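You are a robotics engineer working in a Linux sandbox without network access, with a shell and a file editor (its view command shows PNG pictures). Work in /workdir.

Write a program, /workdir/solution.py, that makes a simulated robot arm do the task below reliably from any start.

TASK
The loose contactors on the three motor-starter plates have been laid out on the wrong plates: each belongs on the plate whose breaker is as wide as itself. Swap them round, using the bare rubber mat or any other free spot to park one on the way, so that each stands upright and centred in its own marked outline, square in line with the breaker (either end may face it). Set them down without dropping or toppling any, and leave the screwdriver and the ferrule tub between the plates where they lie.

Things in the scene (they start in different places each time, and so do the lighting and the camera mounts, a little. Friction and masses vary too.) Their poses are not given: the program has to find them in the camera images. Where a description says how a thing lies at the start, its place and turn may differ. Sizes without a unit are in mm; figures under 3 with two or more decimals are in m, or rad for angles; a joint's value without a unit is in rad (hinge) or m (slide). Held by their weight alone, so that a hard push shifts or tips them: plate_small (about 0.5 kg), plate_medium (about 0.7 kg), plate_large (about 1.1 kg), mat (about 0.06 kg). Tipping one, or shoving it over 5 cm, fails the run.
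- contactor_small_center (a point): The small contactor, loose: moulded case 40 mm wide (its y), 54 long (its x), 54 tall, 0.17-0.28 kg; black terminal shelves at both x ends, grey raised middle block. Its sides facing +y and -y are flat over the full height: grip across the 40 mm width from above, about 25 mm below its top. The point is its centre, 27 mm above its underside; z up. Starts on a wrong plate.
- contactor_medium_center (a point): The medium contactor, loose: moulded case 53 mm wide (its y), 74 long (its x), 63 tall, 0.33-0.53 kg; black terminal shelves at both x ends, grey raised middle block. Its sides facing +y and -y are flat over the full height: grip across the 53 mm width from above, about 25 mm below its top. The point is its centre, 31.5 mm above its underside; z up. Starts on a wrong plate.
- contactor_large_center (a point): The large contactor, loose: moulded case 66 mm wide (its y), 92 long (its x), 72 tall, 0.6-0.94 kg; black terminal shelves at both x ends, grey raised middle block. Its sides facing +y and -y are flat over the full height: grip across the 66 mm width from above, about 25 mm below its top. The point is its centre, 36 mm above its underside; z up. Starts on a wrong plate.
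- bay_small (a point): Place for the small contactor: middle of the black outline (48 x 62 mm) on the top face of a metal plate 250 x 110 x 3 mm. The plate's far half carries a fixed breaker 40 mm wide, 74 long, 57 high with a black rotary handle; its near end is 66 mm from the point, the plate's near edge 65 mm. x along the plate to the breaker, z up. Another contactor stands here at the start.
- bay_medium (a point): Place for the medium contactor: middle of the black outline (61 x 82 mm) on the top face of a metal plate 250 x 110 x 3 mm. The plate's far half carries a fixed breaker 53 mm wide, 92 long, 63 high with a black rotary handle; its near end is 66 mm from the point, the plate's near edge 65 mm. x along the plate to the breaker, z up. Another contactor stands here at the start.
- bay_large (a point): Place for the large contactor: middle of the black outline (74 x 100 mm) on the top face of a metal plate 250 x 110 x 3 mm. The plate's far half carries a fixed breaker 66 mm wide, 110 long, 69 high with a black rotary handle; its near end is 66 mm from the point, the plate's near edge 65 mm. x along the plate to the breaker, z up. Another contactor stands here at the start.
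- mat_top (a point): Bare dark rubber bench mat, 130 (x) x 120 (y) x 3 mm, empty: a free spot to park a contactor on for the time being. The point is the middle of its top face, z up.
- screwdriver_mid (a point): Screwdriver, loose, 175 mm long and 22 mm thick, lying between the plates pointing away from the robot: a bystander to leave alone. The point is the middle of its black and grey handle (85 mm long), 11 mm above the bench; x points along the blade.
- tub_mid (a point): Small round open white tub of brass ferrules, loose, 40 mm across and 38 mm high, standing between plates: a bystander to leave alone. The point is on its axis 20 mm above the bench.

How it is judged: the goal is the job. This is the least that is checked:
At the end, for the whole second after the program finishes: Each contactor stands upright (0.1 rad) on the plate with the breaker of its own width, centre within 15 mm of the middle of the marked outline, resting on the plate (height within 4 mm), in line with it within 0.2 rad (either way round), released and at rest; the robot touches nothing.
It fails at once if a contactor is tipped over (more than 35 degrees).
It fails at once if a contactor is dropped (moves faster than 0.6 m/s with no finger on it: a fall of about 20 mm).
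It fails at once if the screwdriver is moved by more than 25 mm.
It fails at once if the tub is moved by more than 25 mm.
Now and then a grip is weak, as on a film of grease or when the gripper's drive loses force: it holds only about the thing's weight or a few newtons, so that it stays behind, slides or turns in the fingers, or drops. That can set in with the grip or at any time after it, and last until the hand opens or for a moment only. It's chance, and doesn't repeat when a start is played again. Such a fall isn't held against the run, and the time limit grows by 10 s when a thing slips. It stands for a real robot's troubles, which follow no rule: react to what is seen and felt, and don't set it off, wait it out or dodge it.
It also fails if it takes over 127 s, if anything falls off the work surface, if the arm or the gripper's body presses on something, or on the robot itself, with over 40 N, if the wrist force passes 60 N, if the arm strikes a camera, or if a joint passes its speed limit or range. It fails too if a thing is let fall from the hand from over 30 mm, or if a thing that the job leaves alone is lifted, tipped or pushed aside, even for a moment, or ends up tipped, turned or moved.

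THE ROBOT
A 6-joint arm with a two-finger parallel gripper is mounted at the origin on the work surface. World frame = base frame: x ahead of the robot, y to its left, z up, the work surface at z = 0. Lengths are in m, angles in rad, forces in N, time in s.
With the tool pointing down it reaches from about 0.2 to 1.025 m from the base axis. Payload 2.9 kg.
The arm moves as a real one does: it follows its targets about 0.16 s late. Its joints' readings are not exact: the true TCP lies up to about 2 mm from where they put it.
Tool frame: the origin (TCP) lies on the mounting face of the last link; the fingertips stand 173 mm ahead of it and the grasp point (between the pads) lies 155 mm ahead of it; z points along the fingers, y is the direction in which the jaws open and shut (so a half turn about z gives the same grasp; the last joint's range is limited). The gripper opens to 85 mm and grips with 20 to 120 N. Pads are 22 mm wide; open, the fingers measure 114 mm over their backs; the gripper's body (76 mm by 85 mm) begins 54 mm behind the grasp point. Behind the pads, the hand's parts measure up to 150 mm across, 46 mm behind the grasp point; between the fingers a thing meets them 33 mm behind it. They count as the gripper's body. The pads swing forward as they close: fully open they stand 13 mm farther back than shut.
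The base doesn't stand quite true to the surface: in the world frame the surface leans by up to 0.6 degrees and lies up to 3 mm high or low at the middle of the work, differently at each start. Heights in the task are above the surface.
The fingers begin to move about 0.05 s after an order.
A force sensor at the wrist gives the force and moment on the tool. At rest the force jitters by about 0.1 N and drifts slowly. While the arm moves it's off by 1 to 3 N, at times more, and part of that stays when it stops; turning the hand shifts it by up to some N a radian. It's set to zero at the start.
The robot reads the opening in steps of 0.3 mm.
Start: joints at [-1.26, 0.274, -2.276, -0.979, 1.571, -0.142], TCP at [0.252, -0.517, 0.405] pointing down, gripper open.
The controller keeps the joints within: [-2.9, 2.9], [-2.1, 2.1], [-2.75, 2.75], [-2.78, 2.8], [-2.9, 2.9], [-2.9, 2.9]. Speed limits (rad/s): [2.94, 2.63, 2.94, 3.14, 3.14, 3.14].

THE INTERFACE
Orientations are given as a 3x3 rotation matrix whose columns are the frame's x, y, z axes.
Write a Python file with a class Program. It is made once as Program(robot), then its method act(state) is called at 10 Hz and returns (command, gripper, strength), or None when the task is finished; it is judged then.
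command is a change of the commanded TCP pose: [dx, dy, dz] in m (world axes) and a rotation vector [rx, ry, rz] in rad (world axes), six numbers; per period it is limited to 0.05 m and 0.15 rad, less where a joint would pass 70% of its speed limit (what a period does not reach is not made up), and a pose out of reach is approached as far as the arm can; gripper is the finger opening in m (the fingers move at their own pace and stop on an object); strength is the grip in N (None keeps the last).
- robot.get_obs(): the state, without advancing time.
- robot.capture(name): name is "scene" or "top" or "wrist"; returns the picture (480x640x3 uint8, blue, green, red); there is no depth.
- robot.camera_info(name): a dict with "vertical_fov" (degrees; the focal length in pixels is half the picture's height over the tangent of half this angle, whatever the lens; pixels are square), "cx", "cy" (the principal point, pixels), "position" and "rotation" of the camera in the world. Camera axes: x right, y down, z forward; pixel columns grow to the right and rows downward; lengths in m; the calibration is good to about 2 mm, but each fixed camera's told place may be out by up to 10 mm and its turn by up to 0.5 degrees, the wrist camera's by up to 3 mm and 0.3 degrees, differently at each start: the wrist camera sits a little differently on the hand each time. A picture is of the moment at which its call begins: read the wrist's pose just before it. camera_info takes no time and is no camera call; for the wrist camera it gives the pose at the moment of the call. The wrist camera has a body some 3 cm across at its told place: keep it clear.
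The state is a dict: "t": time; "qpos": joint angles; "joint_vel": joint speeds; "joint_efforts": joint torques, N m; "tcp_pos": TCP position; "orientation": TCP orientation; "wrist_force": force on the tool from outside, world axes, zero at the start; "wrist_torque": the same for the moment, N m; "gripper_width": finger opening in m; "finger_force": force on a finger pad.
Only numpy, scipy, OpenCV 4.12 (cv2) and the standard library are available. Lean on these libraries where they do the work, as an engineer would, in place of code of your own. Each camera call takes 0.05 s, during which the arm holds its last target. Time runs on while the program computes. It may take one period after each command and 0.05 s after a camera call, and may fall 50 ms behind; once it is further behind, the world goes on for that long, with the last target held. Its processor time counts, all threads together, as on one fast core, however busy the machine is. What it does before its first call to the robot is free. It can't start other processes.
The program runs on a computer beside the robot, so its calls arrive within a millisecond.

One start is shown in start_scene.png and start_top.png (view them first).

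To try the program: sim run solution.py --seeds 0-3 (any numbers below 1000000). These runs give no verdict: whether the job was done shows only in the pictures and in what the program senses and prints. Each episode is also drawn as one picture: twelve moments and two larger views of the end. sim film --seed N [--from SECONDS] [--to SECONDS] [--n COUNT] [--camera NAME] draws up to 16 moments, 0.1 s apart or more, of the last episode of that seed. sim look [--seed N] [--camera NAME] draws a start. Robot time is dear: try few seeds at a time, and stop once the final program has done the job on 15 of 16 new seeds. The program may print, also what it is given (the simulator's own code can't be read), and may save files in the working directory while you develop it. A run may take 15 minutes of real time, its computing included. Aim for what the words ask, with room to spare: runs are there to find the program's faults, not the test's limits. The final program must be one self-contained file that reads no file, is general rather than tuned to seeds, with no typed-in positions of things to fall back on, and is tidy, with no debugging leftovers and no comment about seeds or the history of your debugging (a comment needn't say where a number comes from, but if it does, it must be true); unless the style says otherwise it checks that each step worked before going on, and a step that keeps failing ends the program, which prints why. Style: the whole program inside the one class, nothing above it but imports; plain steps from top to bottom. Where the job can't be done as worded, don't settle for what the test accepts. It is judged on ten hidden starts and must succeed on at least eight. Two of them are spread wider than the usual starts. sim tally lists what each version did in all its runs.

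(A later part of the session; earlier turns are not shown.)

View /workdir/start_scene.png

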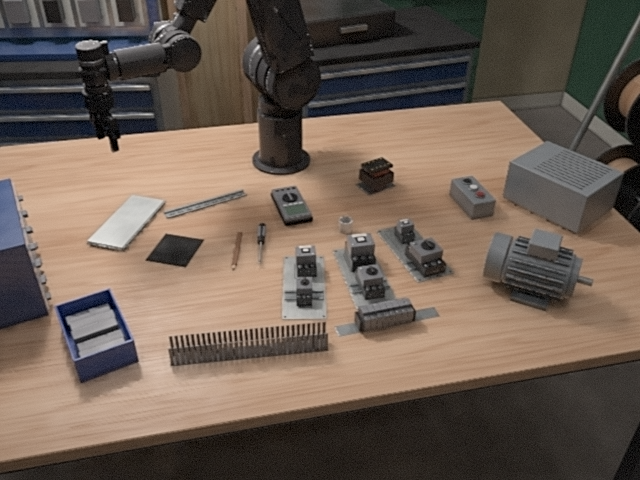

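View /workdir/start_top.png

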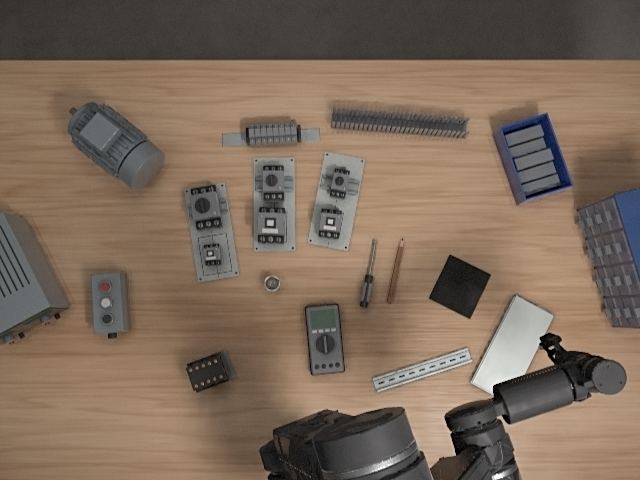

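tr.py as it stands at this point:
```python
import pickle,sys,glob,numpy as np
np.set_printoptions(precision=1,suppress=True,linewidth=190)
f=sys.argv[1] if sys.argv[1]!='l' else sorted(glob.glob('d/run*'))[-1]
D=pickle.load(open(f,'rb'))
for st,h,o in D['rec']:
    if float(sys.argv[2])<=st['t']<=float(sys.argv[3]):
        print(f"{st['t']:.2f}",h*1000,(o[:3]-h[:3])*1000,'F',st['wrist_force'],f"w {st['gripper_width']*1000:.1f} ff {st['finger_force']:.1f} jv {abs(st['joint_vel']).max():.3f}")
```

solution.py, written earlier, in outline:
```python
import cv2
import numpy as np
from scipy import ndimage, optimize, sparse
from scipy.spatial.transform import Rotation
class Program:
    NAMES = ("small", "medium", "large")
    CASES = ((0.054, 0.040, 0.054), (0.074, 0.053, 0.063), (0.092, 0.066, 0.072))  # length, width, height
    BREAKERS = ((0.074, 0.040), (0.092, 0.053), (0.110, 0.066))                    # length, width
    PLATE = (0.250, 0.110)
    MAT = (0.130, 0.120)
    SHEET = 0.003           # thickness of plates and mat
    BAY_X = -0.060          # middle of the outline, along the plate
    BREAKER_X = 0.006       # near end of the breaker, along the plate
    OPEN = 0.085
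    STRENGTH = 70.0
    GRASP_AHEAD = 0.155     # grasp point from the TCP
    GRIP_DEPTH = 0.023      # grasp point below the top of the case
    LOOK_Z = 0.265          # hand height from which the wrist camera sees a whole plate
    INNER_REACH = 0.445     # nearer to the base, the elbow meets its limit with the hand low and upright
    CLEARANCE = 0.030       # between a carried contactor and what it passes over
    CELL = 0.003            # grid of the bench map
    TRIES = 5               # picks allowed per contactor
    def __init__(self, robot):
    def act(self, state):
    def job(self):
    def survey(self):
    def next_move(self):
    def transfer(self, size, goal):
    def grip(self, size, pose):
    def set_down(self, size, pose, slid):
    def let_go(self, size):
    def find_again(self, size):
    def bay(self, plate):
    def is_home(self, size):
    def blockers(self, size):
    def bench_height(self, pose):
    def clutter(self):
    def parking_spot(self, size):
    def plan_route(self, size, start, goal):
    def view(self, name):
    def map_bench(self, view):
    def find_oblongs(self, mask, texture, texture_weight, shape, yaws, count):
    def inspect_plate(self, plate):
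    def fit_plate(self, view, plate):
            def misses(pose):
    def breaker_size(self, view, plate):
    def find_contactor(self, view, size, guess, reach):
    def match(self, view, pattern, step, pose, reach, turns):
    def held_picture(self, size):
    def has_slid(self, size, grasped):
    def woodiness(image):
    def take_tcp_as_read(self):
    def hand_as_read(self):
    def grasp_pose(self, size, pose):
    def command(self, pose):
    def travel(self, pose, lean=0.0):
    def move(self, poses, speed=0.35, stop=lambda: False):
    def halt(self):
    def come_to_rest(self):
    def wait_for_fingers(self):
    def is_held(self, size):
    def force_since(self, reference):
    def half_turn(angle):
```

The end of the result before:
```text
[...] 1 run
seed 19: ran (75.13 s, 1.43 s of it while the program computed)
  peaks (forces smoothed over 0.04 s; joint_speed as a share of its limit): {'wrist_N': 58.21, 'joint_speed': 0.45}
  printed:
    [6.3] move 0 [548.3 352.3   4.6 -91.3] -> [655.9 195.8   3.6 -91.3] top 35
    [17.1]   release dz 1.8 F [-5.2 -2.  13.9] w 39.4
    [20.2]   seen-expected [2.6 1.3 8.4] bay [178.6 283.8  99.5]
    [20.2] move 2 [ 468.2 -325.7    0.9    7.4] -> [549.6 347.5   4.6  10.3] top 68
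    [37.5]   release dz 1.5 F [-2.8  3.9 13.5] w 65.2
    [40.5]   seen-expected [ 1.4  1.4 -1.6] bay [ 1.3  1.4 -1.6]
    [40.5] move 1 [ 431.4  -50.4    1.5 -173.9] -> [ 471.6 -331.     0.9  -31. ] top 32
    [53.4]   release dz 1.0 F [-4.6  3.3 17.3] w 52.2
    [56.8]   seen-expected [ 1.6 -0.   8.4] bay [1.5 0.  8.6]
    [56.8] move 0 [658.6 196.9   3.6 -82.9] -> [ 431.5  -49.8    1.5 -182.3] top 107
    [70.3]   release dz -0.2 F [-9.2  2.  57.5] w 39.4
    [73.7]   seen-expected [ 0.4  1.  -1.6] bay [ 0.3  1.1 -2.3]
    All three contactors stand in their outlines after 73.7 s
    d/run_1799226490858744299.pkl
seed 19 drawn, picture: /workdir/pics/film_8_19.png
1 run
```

```bash
cd /workdir; f=d/run_1799226451188076354.pkl; python3 tr.py $f 10.5 20; echo; python3 tr.py $f 31.5 34.5; echo; python3 tr.py $f 43 53; python3 -c "
import pickle,cv2,numpy as np
D=pickle.load(open('$f','rb'))
V=D['views'][4:];print([v[0] for v in V])
im=[v[2] for v in V]
cv2.imwrite('m.png',cv2.resize(np.vstack([np.hstack(im[i:i+4]) for i in range(0,16,4)]),None,fx=.75,fy=.75))"
```

View /workdir/m.png

```text
10.54 [472.7  48.4  64.7 190.8] [ 0.  -0.1 11.7] F [ 1.5 -0.5 -0.2] w 60.0 ff 0.0 jv 0.197
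10.64 [472.7  48.4  60.2 190.8] [-0.1 -0.1 11.6] F [ 1.7 -0.8  0. ] w 60.0 ff 0.0 jv 0.189
10.74 [472.7  48.4  55.6 190.8] [ 0.  -0.1 11.7] F [ 1.6 -1.1 -0.2] w 60.0 ff 0.0 jv 0.184
10.84 [472.7  48.4  51.  190.8] [ 0.1 -0.1 11.9] F [ 1.8 -0.8  0. ] w 60.0 ff 0.0 jv 0.183
10.94 [472.7  48.4  46.4 190.8] [ 0.2 -0.4 12. ] F [ 2.2 -0.2  0.2] w 60.0 ff 0.0 jv 0.184
11.04 [472.7  48.4  41.8 190.8] [ 0.3 -0.5 12. ] F [ 1.8 -0.1  0.4] w 60.0 ff 0.0 jv 0.182
11.14 [472.7  48.4  38.4 190.8] [ 0.3 -0.5 10.9] F [ 2.1 -0.4  0.5] w 60.0 ff 0.0 jv 0.181
11.24 [472.7  48.4  36.1 190.8] [ 0.2 -0.5  8.6] F [ 1.3 -0.4  0.2] w 60.0 ff 0.0 jv 0.170
11.34 [472.7  48.4  34.9 190.8] [ 0.1 -0.5  5.6] F [ 1.4 -0.4 -0.1] w 60.0 ff 0.0 jv 0.136
11.44 [472.7  48.4  34.9 190.8] [-0.  -0.5  2.7] F [ 1.8 -0.1  0. ] w 60.0 ff 0.0 jv 0.088
11.54 [472.7  48.4  34.9 190.8] [ 0.  -0.5  1. ] F [ 1.7 -0.1 -0.3] w 60.0 ff 0.0 jv 0.041
11.64 [472.7  48.4  34.9 190.8] [ 0.2 -0.5  0.6] F [ 2.1 -0.4 -0.2] w 60.0 ff 0.0 jv 0.012
11.74 [472.7  48.4  34.9 190.8] [ 0.3 -0.5  0.7] F [ 2.  -0.3  0.1] w 60.0 ff 0.0 jv 0.004
11.84 [472.7  48.4  34.9 190.8] [ 0.4 -0.5  0.8] F [ 2.1 -0.4  0.1] w 56.3 ff 0.0 jv 0.001
11.94 [472.7  48.4  34.9 190.8] [ 0.4 -0.5  0.8] F [ 2.2 -0.5  0.1] w 52.2 ff 0.0 jv 0.002
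12.04 [472.7  48.4  34.9 190.8] [ 0.4 -0.5  0.8] F [ 2.1 -0.5 -0. ] w 48.1 ff 0.0 jv 0.014
12.14 [472.7  48.4  34.9 190.8] [ 0.4 -0.5  0.8] F [ 2.2 -0.5  0. ] w 44.4 ff 0.0 jv 0.001
12.24 [472.7  48.4  34.9 190.8] [ 0.5 -0.5  0.8] F [ 2.4 -3.4  1.3] w 40.3 ff 1.2 jv 0.021
12.34 [472.7  48.4  34.9 190.8] [ 0.6 -0.5  1. ] F [ 2.3 -0.4  1. ] w 39.4 ff 70.2 jv 0.006
12.44 [472.7  48.4  34.9 190.8] [ 0.6 -0.5  1. ] F [-0.9 -0.1 15.4] w 39.4 ff 71.4 jv 0.005
12.54 [472.7  48.4  34.9 190.8] [ 0.7 -0.5  1. ] F [-1.7 -0.2 15.7] w 39.4 ff 71.5 jv 0.001
12.64 [472.7  48.4  34.9 190.8] [ 0.7 -0.5  1. ] F [-1.8 -0.1 15.7] w 39.4 ff 71.5 jv 0.001
12.74 [472.7  48.4  34.9 190.8] [ 0.7 -0.5  1. ] F [-1.7 -0.2 15.7] w 39.4 ff 71.5 jv 0.001
12.84 [472.7  48.4  42.4 190.8] [ 0.7 -0.5 -6.5] F [-1.7 -0.2 15.7] w 39.4 ff 71.5 jv 0.000
12.99 [472.7  48.4  49.9 190.8] [  0.7  -0.5 -14. ] F [-1.6 -0.1 15.8] w 39.4 ff 71.5 jv 0.001
13.09 [472.7  48.4  57.4 190.8] [  0.2  -0.5 -21.3] F [ 1.6 -0.2 -2.9] w 39.4 ff 70.5 jv 0.212
13.19 [472.7  48.4  64.9 190.8] [  1.2  -0.5 -23.5] F [ 1.9 -0.1 -3.4] w 39.4 ff 70.5 jv 0.324
13.29 [472.7  48.4  64.9 190.8] [  1.9  -0.6 -13.1] F [ 2.1  0.6 -2.7] w 39.4 ff 70.5 jv 0.376
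13.39 [472.7  48.4  64.9 190.8] [ 1.7 -0.6 -3.4] F [ 1.4  0.4 -2. ] w 39.4 ff 70.5 jv 0.285
13.49 [472.7  48.4  64.9 190.8] [ 2.3 -0.6  2. ] F [ 1.9 -0.5 -1.6] w 39.4 ff 70.5 jv 0.079
13.59 [472.7  48.4  64.9 190.8] [ 1.7 -0.6  1.9] F [ 1.9 -0.2 -2.6] w 39.4 ff 70.5 jv 0.028
13.69 [469.9  44.   64.9 190.8] [4.2 3.8 1.6] F [ 2.  -0.1 -2.4] w 39.4 ff 70.5 jv 0.007
13.84 [464.4  35.3  64.9 190.8] [ 9.2 12.6  1.4] F [ 2.6 -0.4 -2.3] w 39.4 ff 70.5 jv 0.027
13.94 [457.7  21.4  65.5 190.8] [13.5 25.4  0.8] F [ 2.   0.2 -3.2] w 39.4 ff 70.5 jv 0.145
14.04 [455.    2.5  72.4 190.8] [13.1 37.8 -4.6] F [ 2.6  1.5 -2. ] w 39.4 ff 70.5 jv 0.269
14.14 [454.9 -14.2  84.5 190.8] [  6.6  42.7 -17.6] F [ 2.7  1.1 -2.7] w 39.4 ff 70.5 jv 0.332
14.24 [454.9 -32.4  93.9 190.8] [ -0.4  45.1 -27.3] F [ 1.2 -0.5 -4.2] w 39.4 ff 70.5 jv 0.387
14.34 [454.9 -52.5  98.3 190.8] [ -3.6  48.3 -26.4] F [ 0.2 -0.8 -4.3] w 39.4 ff 70.5 jv 0.397
14.44 [454.9 -73.1  98.7 190.8] [ -2.9  51.1 -16. ] F [ 2.2 -1.5 -1.3] w 39.4 ff 70.5 jv 0.450
14.54 [454.9 -93.8  98.5 190.8] [-2.1 52.6 -6.5] F [ 1.7 -0.7 -0.9] w 39.4 ff 70.5 jv 0.420
14.64 [ 454.8 -114.4   98.3  190.8] [-4.5 54.1 -3.2] F [ 1.6 -0.2 -1.9] w 39.4 ff 70.5 jv 0.430
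14.74 [ 454.3 -135.    98.   190.8] [-5.7 55.1 -3.5] F [ 1.2 -0.8 -2.8] w 39.4 ff 70.5 jv 0.424
14.84 [ 448.5 -154.6   97.6  190.8] [ 0.1 54.3 -3.9] F [ 2.7 -0.5 -2.6] w 39.4 ff 70.5 jv 0.415
14.94 [ 436.2 -170.9   94.9  190.8] [12.1 50.1 -1.5] F [ 1.7 -0.1 -3.3] w 39.4 ff 70.5 jv 0.416
15.04 [ 423.5 -184.3   85.9  190.8] [22.1 43.4  7.9] F [ 2.7 -1.2 -1.9] w 39.4 ff 70.5 jv 0.426
15.14 [ 412.4 -196.9   73.9  190.8] [28.1 36.4 21.5] F [ 2.7  0.  -3.7] w 39.4 ff 70.5 jv 0.422
15.24 [ 403.8 -212.8   64.4  190.8] [28.6 34.9 29.2] F [ 2.8 -1.8 -1.1] w 39.4 ff 70.5 jv 0.550
15.34 [ 401.2 -227.7   62.2  190.8] [18.6 36.9 20.9] F [ 2.9 -0.8 -2.3] w 39.4 ff 70.5 jv 0.551
15.44 [ 399.3 -237.8   62.   190.8] [ 8.7 34.2  8.3] F [ 1.7 -0.5 -2. ] w 39.4 ff 70.5 jv 0.415
15.54 [ 397.9 -242.7   61.9  190.8] [ 0.2 27.8 -0.6] F [ 0.7 -1.  -3.8] w 39.4 ff 70.5 jv 0.296
15.64 [ 397.9 -242.7   61.9  190.8] [-1.5 14.8 -1. ] F [ 1.6 -1.2 -2.1] w 39.4 ff 70.5 jv 0.200
15.74 [ 397.9 -242.7   61.9  190.8] [-0.4  4.9 -0.5] F [ 1.7 -1.6 -2.9] w 39.4 ff 70.5 jv 0.103
15.84 [ 397.9 -242.7   61.9  190.8] [-0.6  1.7 -1.2] F [ 1.4 -0.7 -2.5] w 39.4 ff 70.5 jv 0.038
15.94 [ 397.9 -242.7   61.9  190.8] [-0.6  1.2 -0.8] F [ 1.8 -0.4 -2.5] w 39.4 ff 70.5 jv 0.023
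16.04 [ 397.9 -242.7   61.9  190.8] [-0.4  1.  -0.1] F [ 1.5 -0.7 -2.6] w 39.4 ff 70.5 jv 0.016
16.14 [ 397.9 -242.7   61.9  190.8] [0.1 0.9 0.3] F [ 1.6 -0.4 -2.6] w 39.4 ff 70.5 jv 0.013
16.24 [ 397.9 -242.7   60.9  190.8] [0.6 0.5 1.5] F [ 1.4 -0.3 -2.5] w 39.4 ff 70.5 jv 0.008
16.39 [ 397.9 -242.7   59.9  190.8] [ 0.4 -0.   2.5] F [ 1.5 -0.6 -2.5] w 39.4 ff 70.5 jv 0.004
16.49 [ 397.9 -242.7   58.9  190.8] [ 0.3 -0.1  3.5] F [ 1.5 -0.6 -2.4] w 39.4 ff 70.5 jv 0.002
16.59 [ 397.9 -242.7   57.9  190.8] [ 0.4 -0.2  4.5] F [ 1.7 -0.8 -2.6] w 39.4 ff 70.5 jv 0.011
16.69 [ 397.9 -242.7   56.9  190.8] [ 1.4 -1.1  6. ] F [ 2.1 -0.8 -1.8] w 39.4 ff 70.5 jv 0.063
16.79 [ 397.9 -242.7   55.9  190.8] [ 1.3 -1.   5.4] F [ 1.7 -0.6 -2.1] w 39.4 ff 70.5 jv 0.077
16.89 [ 397.9 -242.7   54.9  190.8] [ 0.6 -0.4  3.9] F [ 1.5 -0.4 -2.5] w 39.4 ff 70.5 jv 0.070
16.99 [ 397.9 -242.7   53.9  190.8] [ 0.3 -0.1  3.1] F [ 1.6 -0.4 -2.3] w 39.4 ff 70.5 jv 0.052
17.09 [ 397.9 -242.7   52.9  190.8] [ 0.2 -0.1  3. ] F [ 1.8 -0.2 -2.3] w 39.4 ff 70.5 jv 0.043
17.19 [ 397.9 -242.7   51.9  190.8] [ 0.3 -0.1  3. ] F [ 1.8 -0.5 -2.1] w 39.4 ff 70.5 jv 0.041
17.29 [ 397.9 -242.7   50.9  190.8] [ 0.3 -0.1  3.1] F [ 1.7 -0.5 -2.1] w 39.4 ff 70.5 jv 0.041
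17.39 [ 397.9 -242.7   49.9  190.8] [ 0.3 -0.1  3. ] F [ 2.1 -0.4 -2.1] w 39.4 ff 70.5 jv 0.041
17.49 [ 397.9 -242.7   48.9  190.8] [ 0.3 -0.1  3. ] F [ 2.3 -0.3 -2.4] w 39.4 ff 70.5 jv 0.041
17.59 [ 397.9 -242.7   47.9  190.8] [ 0.3 -0.1  3. ] F [ 2.  -0.2 -2.3] w 39.4 ff 70.5 jv 0.041
17.69 [ 397.9 -242.7   46.9  190.8] [ 0.3 -0.1  3. ] F [ 2.3 -0.2 -2.3] w 39.4 ff 70.5 jv 0.041
17.79 [ 397.9 -242.7   45.9  190.8] [ 0.3 -0.1  3. ] F [ 2.1 -0.2 -2.2] w 39.4 ff 70.5 jv 0.041
17.89 [ 397.9 -242.7   44.9  190.8] [ 0.3 -0.1  3. ] F [ 1.8 -0.  -2.3] w 39.4 ff 70.5 jv 0.040
17.99 [ 397.9 -242.7   43.9  190.8] [ 0.3 -0.1  3. ] F [ 2.  -0.3 -2.4] w 39.4 ff 70.5 jv 0.041
18.09 [ 397.9 -242.7   42.9  190.8] [ 0.3 -0.1  3. ] F [ 2.1 -0.7 -2.2] w 39.4 ff 70.5 jv 0.041
18.19 [ 397.9 -242.7   41.9  190.8] [ 0.3 -0.1  3. ] F [ 1.9 -0.7 -2.3] w 39.4 ff 70.5 jv 0.040
18.29 [ 397.9 -242.7   40.9  190.8] [ 0.3 -0.1  3. ] F [ 1.8 -0.7 -2.9] w 39.4 ff 70.5 jv 0.040
18.39 [ 397.9 -242.7   39.9  190.8] [ 0.3 -0.1  3. ] F [ 2.  -0.9 -2.4] w 39.4 ff 70.5 jv 0.041
18.49 [ 397.9 -242.7   38.9  190.8] [ 0.3 -0.1  3. ] F [ 1.8 -0.5 -2.3] w 39.4 ff 70.5 jv 0.040
18.59 [ 397.9 -242.7   37.9  190.8] [ 0.3 -0.1  3. ] F [ 1.6 -0.6 -2.5] w 39.4 ff 70.5 jv 0.040
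18.69 [ 397.9 -242.7   36.9  190.8] [ 0.3 -0.1  3. ] F [ 1.4 -0.4 -2.2] w 39.4 ff 70.5 jv 0.039
18.79 [ 397.9 -242.7   35.9  190.8] [ 0.3 -0.1  3. ] F [ 1.6 -0.4 -2.3] w 39.4 ff 70.5 jv 0.039
18.89 [ 397.9 -242.7   34.9  190.8] [ 0.3 -0.1  3. ] F [ 1.7 -0.8 -2. ] w 39.4 ff 70.5 jv 0.039
18.99 [ 397.9 -242.7   33.9  190.8] [ 0.3 -0.1  3. ] F [ 1.9 -0.6 -2. ] w 39.4 ff 70.5 jv 0.039
19.09 [ 397.9 -242.7   32.9  190.8] [ 0.3 -0.1  3. ] F [ 2.  -0.5 -2.5] w 39.4 ff 70.5 jv 0.038
19.19 [ 397.9 -242.7   31.9  190.8] [ 0.3 -0.1  3. ] F [ 1.8 -0.3 -2.4] w 39.4 ff 70.5 jv 0.040
19.29 [ 397.9 -242.7   30.9  190.8] [ 0.3 -0.1  3. ] F [ 2.1 -0.3 -1.4] w 39.4 ff 70.6 jv 0.039
19.39 [ 398.5 -243.2   33.8  190.8] [0. 0. 0.] F [-5.2  5.9 30. ] w 39.4 ff 74.1 jv 0.057
19.49 [ 398.5 -243.2   33.8  190.8] [ 0.2 -0.2 -0. ] F [-9.2  9.6 49.4] w 39.4 ff 76.2 jv 0.002
19.59 [ 398.5 -243.2   33.8  190.8] [ 0.2 -0.2 -0. ] F [-9.1  9.7 48.4] w 39.4 ff 76.1 jv 0.001
19.69 [ 398.5 -243.2   33.8  190.8] [ 0.2 -0.2 -0. ] F [-9.2  9.5 48.5] w 39.4 ff 76.1 jv 0.001
19.79 [ 398.5 -243.2   33.8  190.8] [ 0.2 -0.2 -0. ] F [-8.7  9.1 56.1] w 39.4 ff 76.7 jv 0.001
19.89 [ 398.5 -243.2   33.8  190.8] [-0.4  0.4 -1.2] F [ 2.1 -0.1 -0.3] w 45.2 ff 0.0 jv 0.101
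19.99 [ 398.5 -243.2   33.8  190.8] [-0.5  0.4 -1.8] F [ 2.  -0.3  0.4] w 59.2 ff 0.0 jv 0.015

31.58 [470.6  46.4  82.9 182.4] [ 2.6 26.   3.5] F [ 1.8 -1.9 -7.7] w 65.2 ff 79.1 jv 0.377
31.68 [470.6  46.4  82.9 182.4] [ 2.6 12.3  4. ] F [ 1.6 -1.1 -6.2] w 65.2 ff 79.1 jv 0.261
31.78 [470.6  46.4  82.9 182.4] [1.4 4.  3.4] F [ 1.5 -1.2 -7.1] w 65.2 ff 79.1 jv 0.133
31.88 [470.6  46.4  82.9 182.4] [0.4 1.  1.9] F [ 1.8 -0.8 -7.5] w 65.2 ff 79.1 jv 0.049
31.98 [470.6  46.4  82.9 182.4] [0.1 0.6 1. ] F [ 1.9 -0.6 -7.1] w 65.2 ff 79.1 jv 0.017
32.08 [470.6  46.4  81.  182.4] [-0.   0.6  2.6] F [ 1.6 -0.6 -6.9] w 65.2 ff 79.1 jv 0.006
32.23 [470.6  46.4  77.2 182.4] [0.  0.6 6.4] F [ 1.6 -0.6 -6.9] w 65.2 ff 79.1 jv 0.028
32.33 [470.6  46.4  71.4 182.4] [ 0.1  0.3 11.3] F [ 2.1 -0.3 -6.9] w 65.2 ff 79.1 jv 0.084
32.43 [470.6  46.4  65.7 182.4] [-0.4  0.  14.2] F [ 1.8 -0.5 -6.7] w 65.2 ff 79.1 jv 0.164
32.53 [470.6  46.4  61.9 182.4] [-1.7  0.  12.8] F [ 1.1 -0.6 -7. ] w 65.2 ff 79.1 jv 0.233
32.63 [470.6  46.4  59.9 182.4] [-2.9  0.1  8.2] F [ 1.1 -0.3 -6.9] w 65.2 ff 79.1 jv 0.235
32.73 [470.6  46.4  59.9 182.4] [-2.2  0.   3.1] F [ 2.2 -0.3 -7.2] w 65.2 ff 79.1 jv 0.164
32.83 [470.6  46.4  59.9 182.4] [-1.2 -0.1  0.4] F [ 1.7 -0.4 -7.4] w 65.2 ff 79.1 jv 0.073
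32.93 [470.6  46.4  59.9 182.4] [-0.6 -0.1 -0.1] F [ 1.4 -0.8 -7.4] w 65.2 ff 79.1 jv 0.024
33.03 [470.6  46.4  58.9 182.4] [-0.3 -0.1  1.3] F [ 1.7 -0.5 -7.1] w 65.2 ff 79.1 jv 0.007
33.13 [470.6  46.4  57.9 182.4] [ 0.  -0.2  2.5] F [ 1.8 -0.4 -7.4] w 65.2 ff 79.1 jv 0.015
33.23 [470.6  46.4  56.9 182.4] [ 0.6 -0.2  3.8] F [ 1.9 -0.6 -6.7] w 65.2 ff 79.1 jv 0.029
33.33 [470.6  46.4  55.9 182.4] [ 0.7 -0.2  3.8] F [ 2.  -0.5 -6.8] w 65.2 ff 79.1 jv 0.050
33.43 [470.6  46.4  54.9 182.4] [ 0.4 -0.2  3.3] F [ 2.1 -0.5 -7.3] w 65.2 ff 79.1 jv 0.050
33.53 [470.6  46.4  53.9 182.4] [ 0.2 -0.2  2.9] F [ 1.7 -0.3 -7.1] w 65.2 ff 79.1 jv 0.043
33.63 [470.6  46.4  52.9 182.4] [ 0.2 -0.2  2.9] F [ 1.6 -0.6 -7. ] w 65.2 ff 79.1 jv 0.039
33.73 [470.6  46.4  51.9 182.4] [ 0.2 -0.2  3. ] F [ 1.8 -0.9 -6.9] w 65.2 ff 79.1 jv 0.039
33.83 [470.6  46.4  50.9 182.4] [ 0.2 -0.2  3. ] F [ 1.9 -0.4 -7. ] w 65.2 ff 79.1 jv 0.039
33.93 [471.4  46.2  53.8 182.4] [0. 0. 0.] F [-5.2 -0.3 22.1] w 65.2 ff 82.1 jv 0.060
34.03 [471.4  46.2  53.8 182.4] [ 0.5 -0.  -0. ] F [-9.  -0.2 38.9] w 65.2 ff 84.0 jv 0.004
34.13 [471.4  46.2  53.8 182.4] [ 0.6 -0.  -0. ] F [-7.3 -0.2 31.3] w 65.2 ff 83.5 jv 0.003
34.23 [471.4  46.2  53.8 182.4] [ 0.7 -0.  -0.1] F [-10.3  -0.4  43. ] w 65.2 ff 84.0 jv 0.003
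34.33 [471.4  46.2  53.8 182.4] [ 0.7 -0.  -0.1] F [-10.2  -0.5  48.2] w 65.2 ff 84.6 jv 0.001
34.43 [471.4  46.2  53.8 182.4] [-0.1  0.  -1.1] F [ 1.  -0.5 -1.3] w 71.0 ff 0.0 jv 0.084

43.02 [ 528.2 -245.6   44.   -11.9] [ 0.4 -0.1  0.8] F [ 1.7 -0.5  0.4] w 53.4 ff 0.1 jv 0.006
43.12 [ 528.2 -245.6   44.   -11.9] [ 0.7 -0.2  1. ] F [ 1.9 -0.6 -1.5] w 52.2 ff 73.2 jv 0.003
43.23 [ 528.2 -245.6   44.   -11.9] [ 0.7 -0.2  1.1] F [ 2.  -0.4 -0.9] w 52.2 ff 73.2 jv 0.001
43.33 [ 528.2 -245.6   44.   -11.9] [ 0.7 -0.2  1. ] F [ 2.  -0.4 -0.9] w 52.2 ff 73.2 jv 0.001
43.42 [ 528.2 -245.6   44.   -11.9] [ 0.7 -0.2  1. ] F [1.4 0.1 3.8] w 52.2 ff 73.1 jv 0.004
43.52 [ 528.2 -245.6   44.   -11.9] [ 0.7 -0.3  1. ] F [-4.   2.9 19.8] w 52.2 ff 75.0 jv 0.002
43.62 [ 528.2 -245.6   51.2  -11.9] [ 0.7 -0.3 -6.2] F [-2.8  2.2 18.1] w 52.2 ff 75.1 jv 0.001
43.77 [ 528.2 -245.6   65.6  -11.9] [  0.7  -0.3 -20.6] F [-2.9  2.2 18. ] w 52.2 ff 75.1 jv 0.001
43.88 [ 528.2 -245.6   87.1  -11.9] [  0.2   0.  -42. ] F [ 2.3 -1.  -4.3] w 52.2 ff 73.4 jv 0.228
43.98 [ 528.2 -245.6  115.9  -11.9] [  0.3  -0.  -63.8] F [ 1.9 -0.9 -6.1] w 52.2 ff 73.8 jv 0.398
44.08 [ 528.2 -245.6  137.4  -11.9] [  1.5  -0.8 -67.4] F [ 2.4  0.3 -5.4] w 52.2 ff 73.8 jv 0.637
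44.17 [ 528.2 -245.6  151.8  -11.9] [  1.9  -1.1 -57.2] F [ 1.8 -1.7 -3.7] w 52.2 ff 73.8 jv 0.764
44.27 [ 528.2 -245.6  159.   -11.9] [  3.1  -1.8 -38. ] F [ 1.4 -1.3 -4.3] w 52.2 ff 73.8 jv 0.665
44.38 [ 528.2 -245.6  159.   -11.9] [  2.9  -1.7 -18.2] F [ 0.4 -0.1 -3.4] w 52.2 ff 73.7 jv 0.450
44.48 [ 528.2 -245.6  159.   -11.9] [ 1.9 -1.  -6.9] F [ 1.4 -0.2 -2.8] w 52.2 ff 73.8 jv 0.246
44.58 [ 528.2 -245.6  159.   -11.9] [ 0.9 -0.4 -2.9] F [ 1.8 -0.4 -3.3] w 52.2 ff 73.8 jv 0.101
44.67 [ 528.2 -245.6  159.   -11.9] [ 0.2  0.1 -2.7] F [ 1.9 -0.5 -4.4] w 52.2 ff 73.8 jv 0.040
44.77 [ 528.2 -245.6  159.   -11.9] [-0.1  0.2 -2.6] F [ 1.7 -0.6 -4.4] w 52.2 ff 73.8 jv 0.017
44.88 [ 528.2 -245.6  159.   -11.9] [ 0.   0.2 -1.7] F [ 1.4 -0.6 -4.5] w 52.2 ff 73.8 jv 0.023
44.98 [ 528.2 -245.6  159.   -11.9] [ 0.2  0.  -0.6] F [ 1.4 -0.5 -4.6] w 52.2 ff 73.8 jv 0.018
45.08 [ 528.2 -245.6  159.   -11.9] [ 0.2 -0.2  0. ] F [ 1.5 -0.5 -4.7] w 52.2 ff 73.8 jv 0.014
45.17 [ 532.1 -241.7  159.   -11. ] [-3.7 -4.2  0.3] F [ 1.7 -0.4 -4.6] w 52.2 ff 73.8 jv 0.003
45.33 [ 539.9 -234.   159.    -8.8] [-11.5 -11.9   0.3] F [ 1.6 -0.6 -4.3] w 52.2 ff 73.8 jv 0.013
45.42 [ 550.4 -221.3  159.    -5.6] [-21.8 -23.7  -0. ] F [ 0.6 -1.3 -4.9] w 52.2 ff 73.8 jv 0.098
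45.52 [ 563.5 -203.6  158.8   -1.8] [-29.1 -36.3   1.5] F [ 0.3 -1.4 -4.1] w 52.2 ff 73.8 jv 0.191
45.62 [ 574.1 -185.5  154.     2.2] [-28.7 -44.3   9.3] F [ 0.9 -1.4 -3.7] w 52.2 ff 73.8 jv 0.299
45.73 [ 584.1 -175.3  138.     5.4] [-25.8 -39.2  26.6] F [ 1.4 -1.5 -3.3] w 52.2 ff 73.7 jv 0.354
45.83 [ 596.2 -171.7  120.     8.2] [-26.2 -25.5  41.3] F [ 2.7 -0.8 -1.3] w 52.8 ff 35.5 jv 0.326
45.92 [ 614.8 -170.8  109.7   12.1] [-34.6 -12.3  41.3] F [ 1.   1.1 -2.5] w 52.2 ff 78.2 jv 0.420
46.02 [ 636.7 -170.7  108.8   16.7] [-46.   -4.1  25.6] F [ 0.8 -0.4 -3.5] w 52.2 ff 78.2 jv 0.511
46.12 [ 658.6 -170.7  108.8   21.3] [-54.   -0.4  10.1] F [ 0.3 -0.5 -5.7] w 52.2 ff 78.2 jv 0.459
46.23 [ 680.4 -168.4  108.7   25.9] [-55.6  -2.1   3.7] F [ 0.9 -0.8 -5.2] w 52.2 ff 78.2 jv 0.582
46.33 [ 695.1 -154.3  104.4   30.8] [-48.1 -16.2   7.3] F [ 0.5 -0.9 -4.4] w 52.2 ff 78.2 jv 0.613
46.42 [ 697.6 -138.1   90.1   34.4] [-28.2 -31.   22.9] F [ 2.  -1.6 -5.4] w 52.2 ff 78.2 jv 0.555
46.52 [ 697.8 -120.8   77.    38. ] [ -9.4 -40.8  35.3] F [ 2.6 -0.8 -3.4] w 52.2 ff 78.2 jv 0.335
46.62 [697.9 -99.3  73.7  42.5] [ -1.1 -48.   28.5] F [ 2.5 -0.2 -3.9] w 52.2 ff 78.2 jv 0.287
46.73 [697.9 -77.3  73.7  47.1] [  0.7 -52.5  13.6] F [ 0.7  0.  -5.5] w 52.2 ff 78.2 jv 0.270
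46.83 [697.9 -55.3  73.6  51.7] [  1.3 -55.1   3.2] F [ 2.6  0.1 -5.9] w 52.2 ff 78.2 jv 0.283
46.92 [697.9 -33.4  73.6  56.2] [  0.4 -55.4  -0.2] F [ 1.7 -0.4 -4.8] w 52.2 ff 78.2 jv 0.305
47.02 [697.9 -11.4  73.6  60.8] [ -0.3 -55.2  -1.4] F [ 2.2 -0.9 -5.1] w 52.2 ff 78.2 jv 0.309
47.12 [697.9  10.6  73.6  65.4] [ -0.4 -55.1  -2.1] F [ 0.6 -0.9 -3.8] w 52.2 ff 78.2 jv 0.311
47.23 [697.9  32.5  73.5  70. ] [ -0.5 -55.1  -2.5] F [ 1.7 -1.1 -3.8] w 52.2 ff 78.2 jv 0.313
47.33 [697.9  54.5  73.5  74.6] [ -0.6 -55.2  -2.7] F [ 0.4 -0.2 -4.3] w 52.2 ff 78.2 jv 0.314
47.42 [697.8  76.5  73.8  79.2] [ -0.9 -55.2  -3. ] F [ 1.7  0.  -4.4] w 52.2 ff 78.2 jv 0.315
47.52 [696.8  96.   82.   83.2] [ -0.9 -52.7 -11.2] F [ 1.2 -0.6 -4.8] w 52.2 ff 78.2 jv 0.316
47.62 [694.6 107.8 100.2  85.7] [ -0.4 -42.8 -29.4] F [ 1.8 -1.3 -3.7] w 52.2 ff 78.2 jv 0.307
47.73 [691.8 116.8 120.   87.6] [ -0.7 -31.7 -49.3] F [ 1.3  0.  -7.1] w 52.2 ff 78.3 jv 0.261
47.83 [687.6 127.8 138.4  89.9] [  3.2 -27.2 -55.4] F [ 2.7  0.8 -6.2] w 52.2 ff 78.2 jv 0.382
47.92 [676.7 143.4 147.8  93.6] [ 14.8 -31.4 -43. ] F [ 2.1  1.  -3.8] w 52.2 ff 78.2 jv 0.455
48.02 [657.  152.1 148.4  98.1] [ 34.5 -29.2 -21. ] F [ 2.1 -0.5 -2.6] w 52.2 ff 78.2 jv 0.412
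48.12 [635.1 153.3 148.3 102.7] [ 51.6 -17.5  -4. ] F [ 2.5 -0.3 -2.1] w 52.2 ff 78.2 jv 0.312
48.23 [613.5 156.4 148.3 107.2] [56.9 -9.5  0.6] F [ 2.2  0.8 -2.8] w 52.2 ff 78.3 jv 0.474
48.33 [595.  167.6 146.4 111.1] [ 53.9 -15.    1.8] F [ 2.4 -1.7 -4.4] w 52.2 ff 78.3 jv 0.579
48.42 [582.3 181.  135.5 114.1] [ 44.4 -24.8  11.6] F [ 2.3 -0.7 -3.5] w 52.2 ff 78.3 jv 0.549
48.52 [576.4 191.  116.9 116.2] [ 30.7 -27.6  29.1] F [ 2.  -1.9 -4.5] w 52.2 ff 78.3 jv 0.425
48.62 [573.4 200.1  97.2 118.2] [ 19.6 -25.4  46.2] F [-0.3 -0.2 -4.4] w 52.2 ff 78.3 jv 0.487
48.73 [572.3 208.4  83.  120. ] [ 13.1 -22.1  52.1] F [ 1.  -0.8 -3.8] w 52.2 ff 78.3 jv 0.530
48.83 [571.7 216.4  75.8 122. ] [  8.5 -20.2  41.4] F [ 1.6 -1.  -3.5] w 52.2 ff 78.3 jv 0.513
48.92 [571.2 221.5  73.9 123.4] [  3.8 -17.1  23.7] F [ 2.4 -0.4 -5. ] w 52.2 ff 78.3 jv 0.423
49.02 [571.2 221.5  73.9 123.4] [-1.4 -9.9  9.3] F [ 1.3 -0.7 -5.2] w 52.2 ff 78.3 jv 0.248
49.12 [571.2 221.5  73.9 123.4] [-1.7 -3.8  3.5] F [ 1.8  0.6 -4.8] w 52.2 ff 78.3 jv 0.104
49.23 [571.2 221.5  73.9 123.4] [ 0.1 -0.6  2.8] F [ 2.1 -0.  -4.4] w 52.2 ff 78.3 jv 0.033
49.33 [571.2 221.5  72.9 123.4] [ 0.8 -0.1  3.9] F [ 1.9 -0.5 -3.9] w 52.2 ff 78.3 jv 0.010
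49.48 [571.2 221.5  71.9 123.4] [ 0.6 -0.2  4. ] F [ 2.  -0.4 -3.9] w 52.2 ff 78.3 jv 0.021
49.58 [571.2 221.5  70.9 123.4] [ 0.3 -0.3  3.8] F [ 2.4 -0.4 -4.3] w 52.2 ff 78.3 jv 0.033
49.67 [571.2 221.5  69.9 123.4] [-0.1 -0.4  3.2] F [ 1.8 -0.7 -4.6] w 52.2 ff 78.3 jv 0.036
49.77 [571.2 221.5  68.9 123.4] [ 0.2 -0.3  3. ] F [ 1.8 -0.5 -4.1] w 52.2 ff 78.3 jv 0.032
49.88 [571.2 221.5  67.9 123.4] [ 0.5 -0.2  3.1] F [ 1.6 -0.5 -4. ] w 52.2 ff 78.3 jv 0.028
49.98 [571.2 221.5  66.9 123.4] [ 0.4 -0.2  3. ] F [ 1.6 -0.7 -3.8] w 52.2 ff 78.3 jv 0.027
50.08 [571.2 221.5  65.9 123.4] [ 0.3 -0.4  3. ] F [ 1.7 -0.9 -4.1] w 52.2 ff 78.3 jv 0.028
50.17 [571.2 221.5  64.9 123.4] [ 0.3 -0.5  3. ] F [ 1.7 -0.8 -4.2] w 52.2 ff 78.3 jv 0.027
50.27 [571.2 221.5  63.9 123.4] [ 0.3 -0.5  3. ] F [ 1.5 -0.4 -4.1] w 52.2 ff 78.3 jv 0.028
50.38 [571.2 221.5  62.9 123.4] [ 0.3 -0.5  3. ] F [ 1.6 -0.2 -4.6] w 52.2 ff 78.3 jv 0.028
50.48 [571.2 221.5  61.9 123.4] [ 0.3 -0.5  3. ] F [ 1.9 -0.5 -4.5] w 52.2 ff 78.3 jv 0.028
50.58 [571.2 221.5  60.9 123.4] [ 0.3 -0.5  3. ] F [ 1.9 -0.4 -4.3] w 52.2 ff 78.3 jv 0.028
50.67 [571.2 221.5  59.9 123.4] [ 0.3 -0.5  3. ] F [ 2.  -0.7 -4.6] w 52.2 ff 78.3 jv 0.027
50.77 [571.2 221.5  58.9 123.4] [ 0.2 -0.2  3. ] F [ 1.7 -0.6 -4.3] w 52.2 ff 78.3 jv 0.028
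50.88 [571.2 221.5  57.9 123.4] [ 0.2 -0.   3. ] F [ 2.1 -0.6 -4.4] w 52.2 ff 78.3 jv 0.028
50.98 [571.2 221.5  56.9 123.4] [ 0.2 -0.   3. ] F [ 2.  -0.5 -4.6] w 52.2 ff 78.3 jv 0.028
51.08 [571.2 221.5  55.9 123.4] [ 0.2 -0.   3. ] F [ 2.1 -0.7 -4.1] w 52.2 ff 78.3 jv 0.027
51.17 [571.2 221.5  54.9 123.4] [ 0.2 -0.   3. ] F [ 2.3 -0.3 -4.3] w 52.2 ff 78.3 jv 0.027
51.27 [571.2 221.5  53.9 123.4] [ 0.2 -0.   3. ] F [ 2.  -0.1 -4.2] w 52.2 ff 78.3 jv 0.027
51.38 [571.2 221.5  52.9 123.4] [ 0.2 -0.   3. ] F [ 1.7 -0.3 -3.9] w 52.2 ff 78.3 jv 0.027
51.48 [571.2 221.5  51.9 123.4] [ 0.2 -0.   3. ] F [ 1.9 -0.2 -4.1] w 52.2 ff 78.3 jv 0.027
51.58 [571.2 221.5  50.9 123.4] [ 0.2 -0.   3. ] F [ 2.  -0.6 -4.1] w 52.2 ff 78.3 jv 0.028
51.67 [571.2 221.5  49.9 123.4] [ 0.2 -0.   3. ] F [ 1.9 -0.5 -4.3] w 52.2 ff 78.3 jv 0.028
51.77 [571.2 221.5  48.9 123.4] [ 0.2 -0.   3. ] F [ 1.9 -0.6 -4. ] w 52.2 ff 78.3 jv 0.028
51.88 [571.2 221.5  47.9 123.4] [ 0.2 -0.   3. ] F [ 2.  -0.4 -3.8] w 52.2 ff 78.3 jv 0.028
51.98 [571.2 221.5  46.9 123.4] [ 0.2 -0.   3. ] F [ 2.  -0.1 -4.1] w 52.2 ff 78.3 jv 0.028
52.08 [571.2 221.5  45.9 123.4] [ 0.2 -0.   3. ] F [ 2.1 -0.6 -3.9] w 52.2 ff 78.3 jv 0.028
52.17 [571.2 221.5  44.9 123.4] [ 0.1 -0.   3. ] F [ 2.  -0.4 -4.1] w 52.2 ff 78.3 jv 0.028
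52.27 [571.7 221.6  47.3 123.9] [0. 0. 0.] F [-0.3 -1.1  6.8] w 52.2 ff 79.5 jv 0.042
52.38 [571.7 221.6  47.3 123.9] [ 0.7  0.2 -0.1] F [-2.9 -1.6 16.4] w 52.2 ff 80.6 jv 0.010
52.48 [571.7 221.6  47.3 123.9] [ 0.8  0.2 -0. ] F [-0.5 -1.2  5.9] w 52.2 ff 79.8 jv 0.001
52.58 [571.7 221.6  47.3 123.9] [ 0.8  0.2 -0. ] F [-0.4 -1.2  6. ] w 52.2 ff 79.8 jv 0.001
52.67 [571.7 221.6  47.3 123.9] [ 0.8  0.2 -0. ] F [-0.4 -1.2  5.9] w 52.2 ff 79.8 jv 0.001
52.77 [571.7 221.6  47.3 123.9] [ 0.8  0.2 -0.1] F [ 1.7 -0.6 -0. ] w 58.0 ff 0.0 jv 0.006
52.88 [571.7 221.6  47.3 123.9] [ 0.4  0.1 -0.5] F [ 1.7 -0.1  0.1] w 71.9 ff 0.0 jv 0.033
52.98 [571.7 221.6  47.3 123.9] [-0.  0. -1.] F [ 1.8 -0.4 -0. ] w 73.1 ff 0.0 jv 0.013
[12.8417, 13.6917, 16.2417, 22.7917, 29.4833, 30.3333, 32.0833, 37.4333, 43.625, 45.175, 49.325, 55.675, 63.1333, 63.9833, 65.5333, 70.9833]
```

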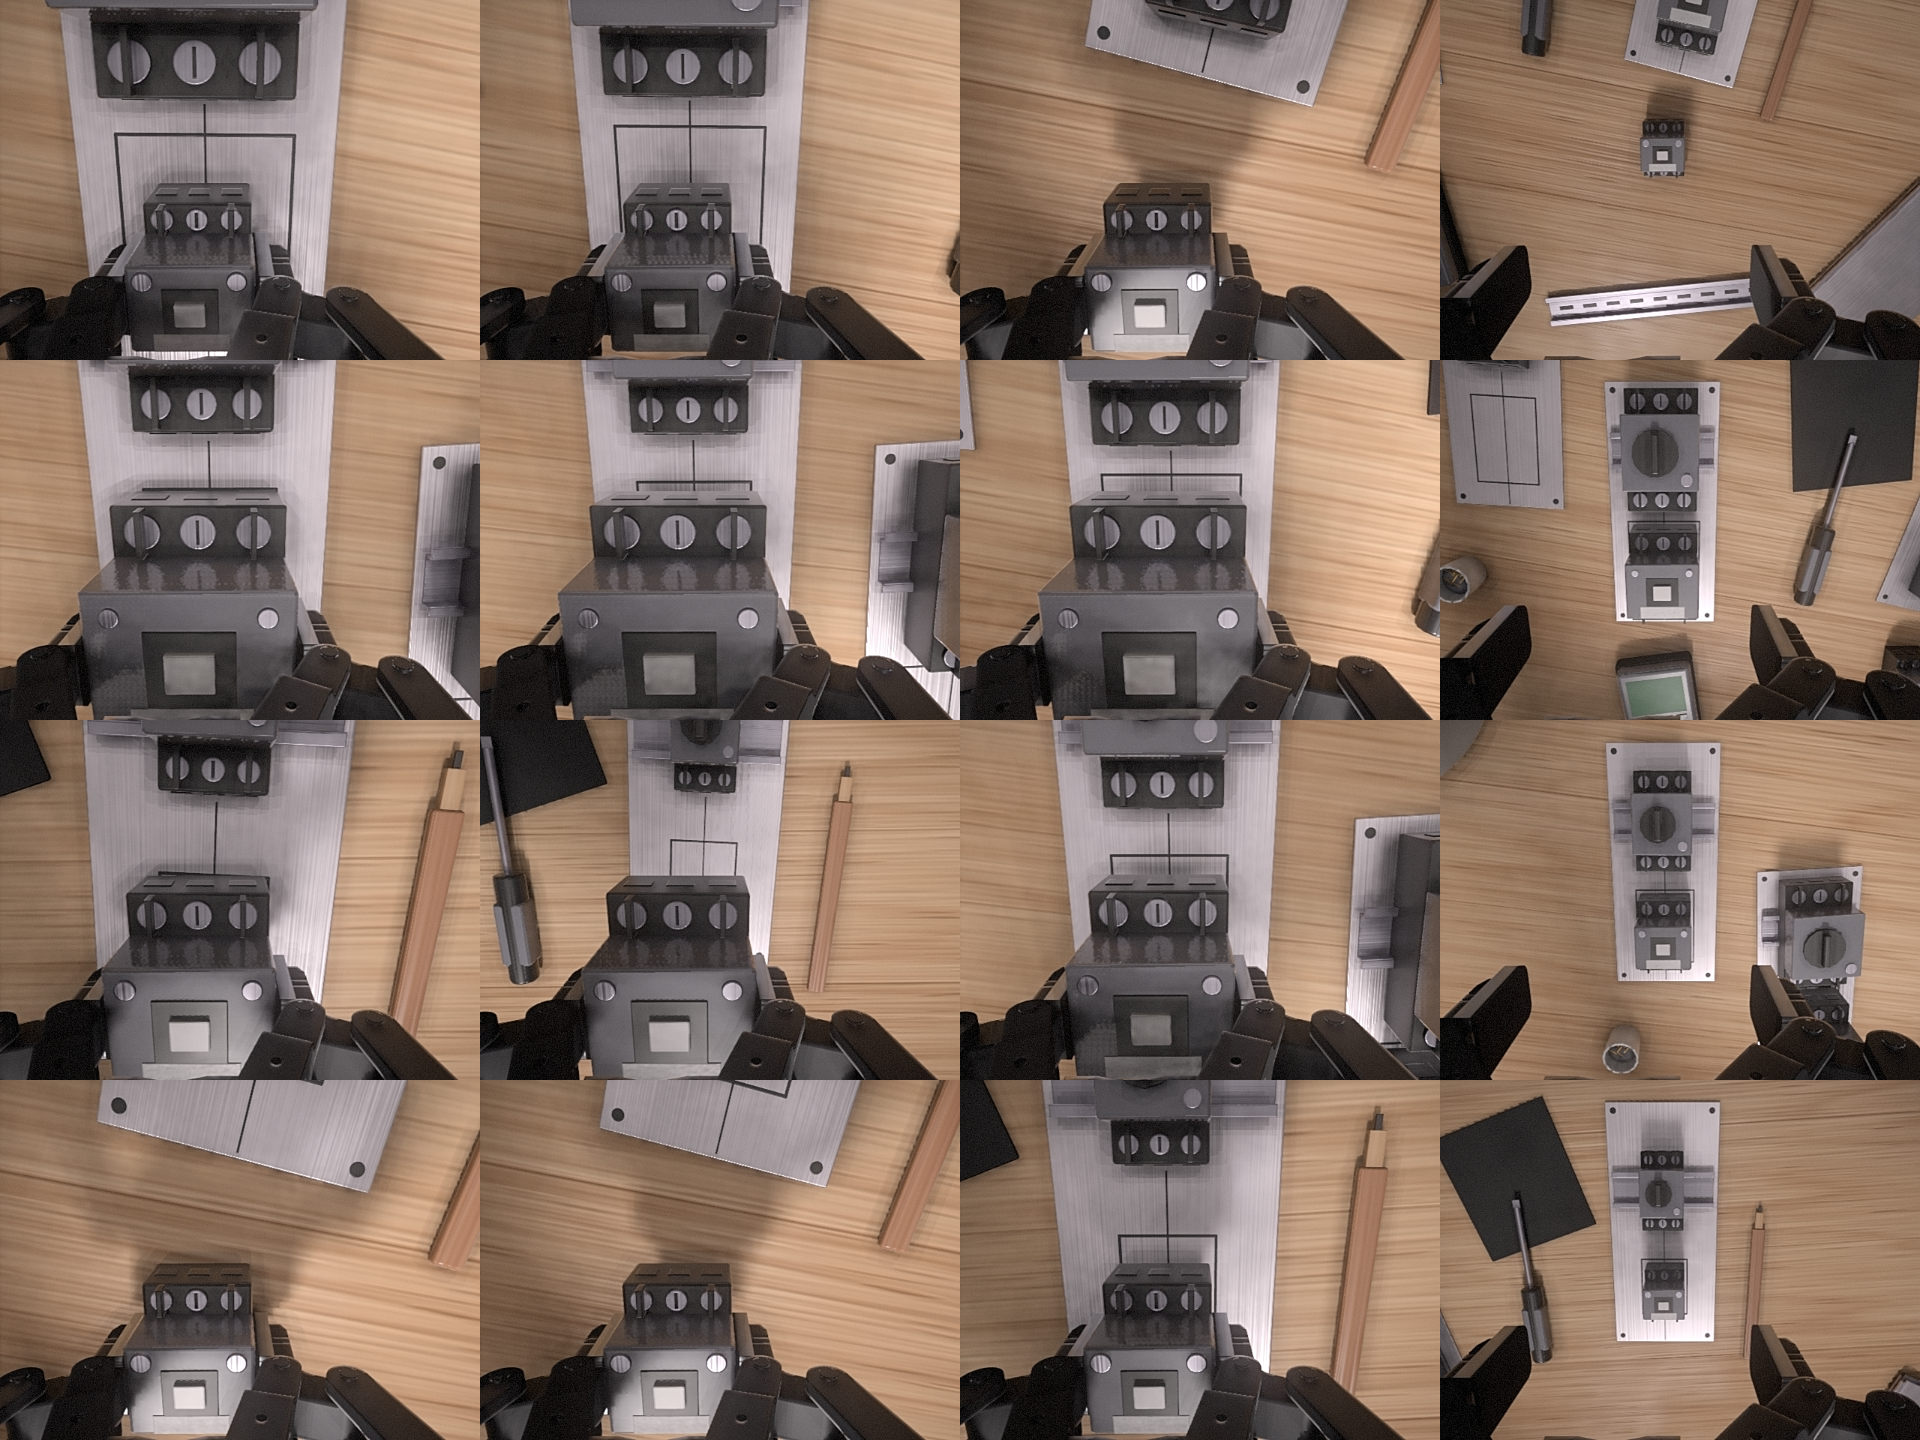

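```bash
cd /workdir; cat > o3.py <<'E'
import pickle,cv2,numpy as np,glob
from solution import Program
D=pickle.load(open('d/run_1799226451188076354.pkl','rb'))
p=Program(None)
t,n,img,c=D['views'][-1];v=(img.astype(np.float32),c)
print(p.find_contactor(v,0,p.bay(D['plates'][0]),.03))
cv2.imwrite('m.png',np.hstack([cv2.resize(img[220:340,240:360],None,fx=5,fy=5,interpolation=cv2.INTER_CUBIC),cv2.resize(D['views'][7][2][140:260,240:360],None,fx=5,fy=5,interpolation=cv2.INTER_CUBIC)]))
E
python3 o3.py
```

View /workdir/m.png

```text
(0.7788955569267273, array([ 0.53530376, -0.2494012 ,  0.00410648, -0.04167092]))
```

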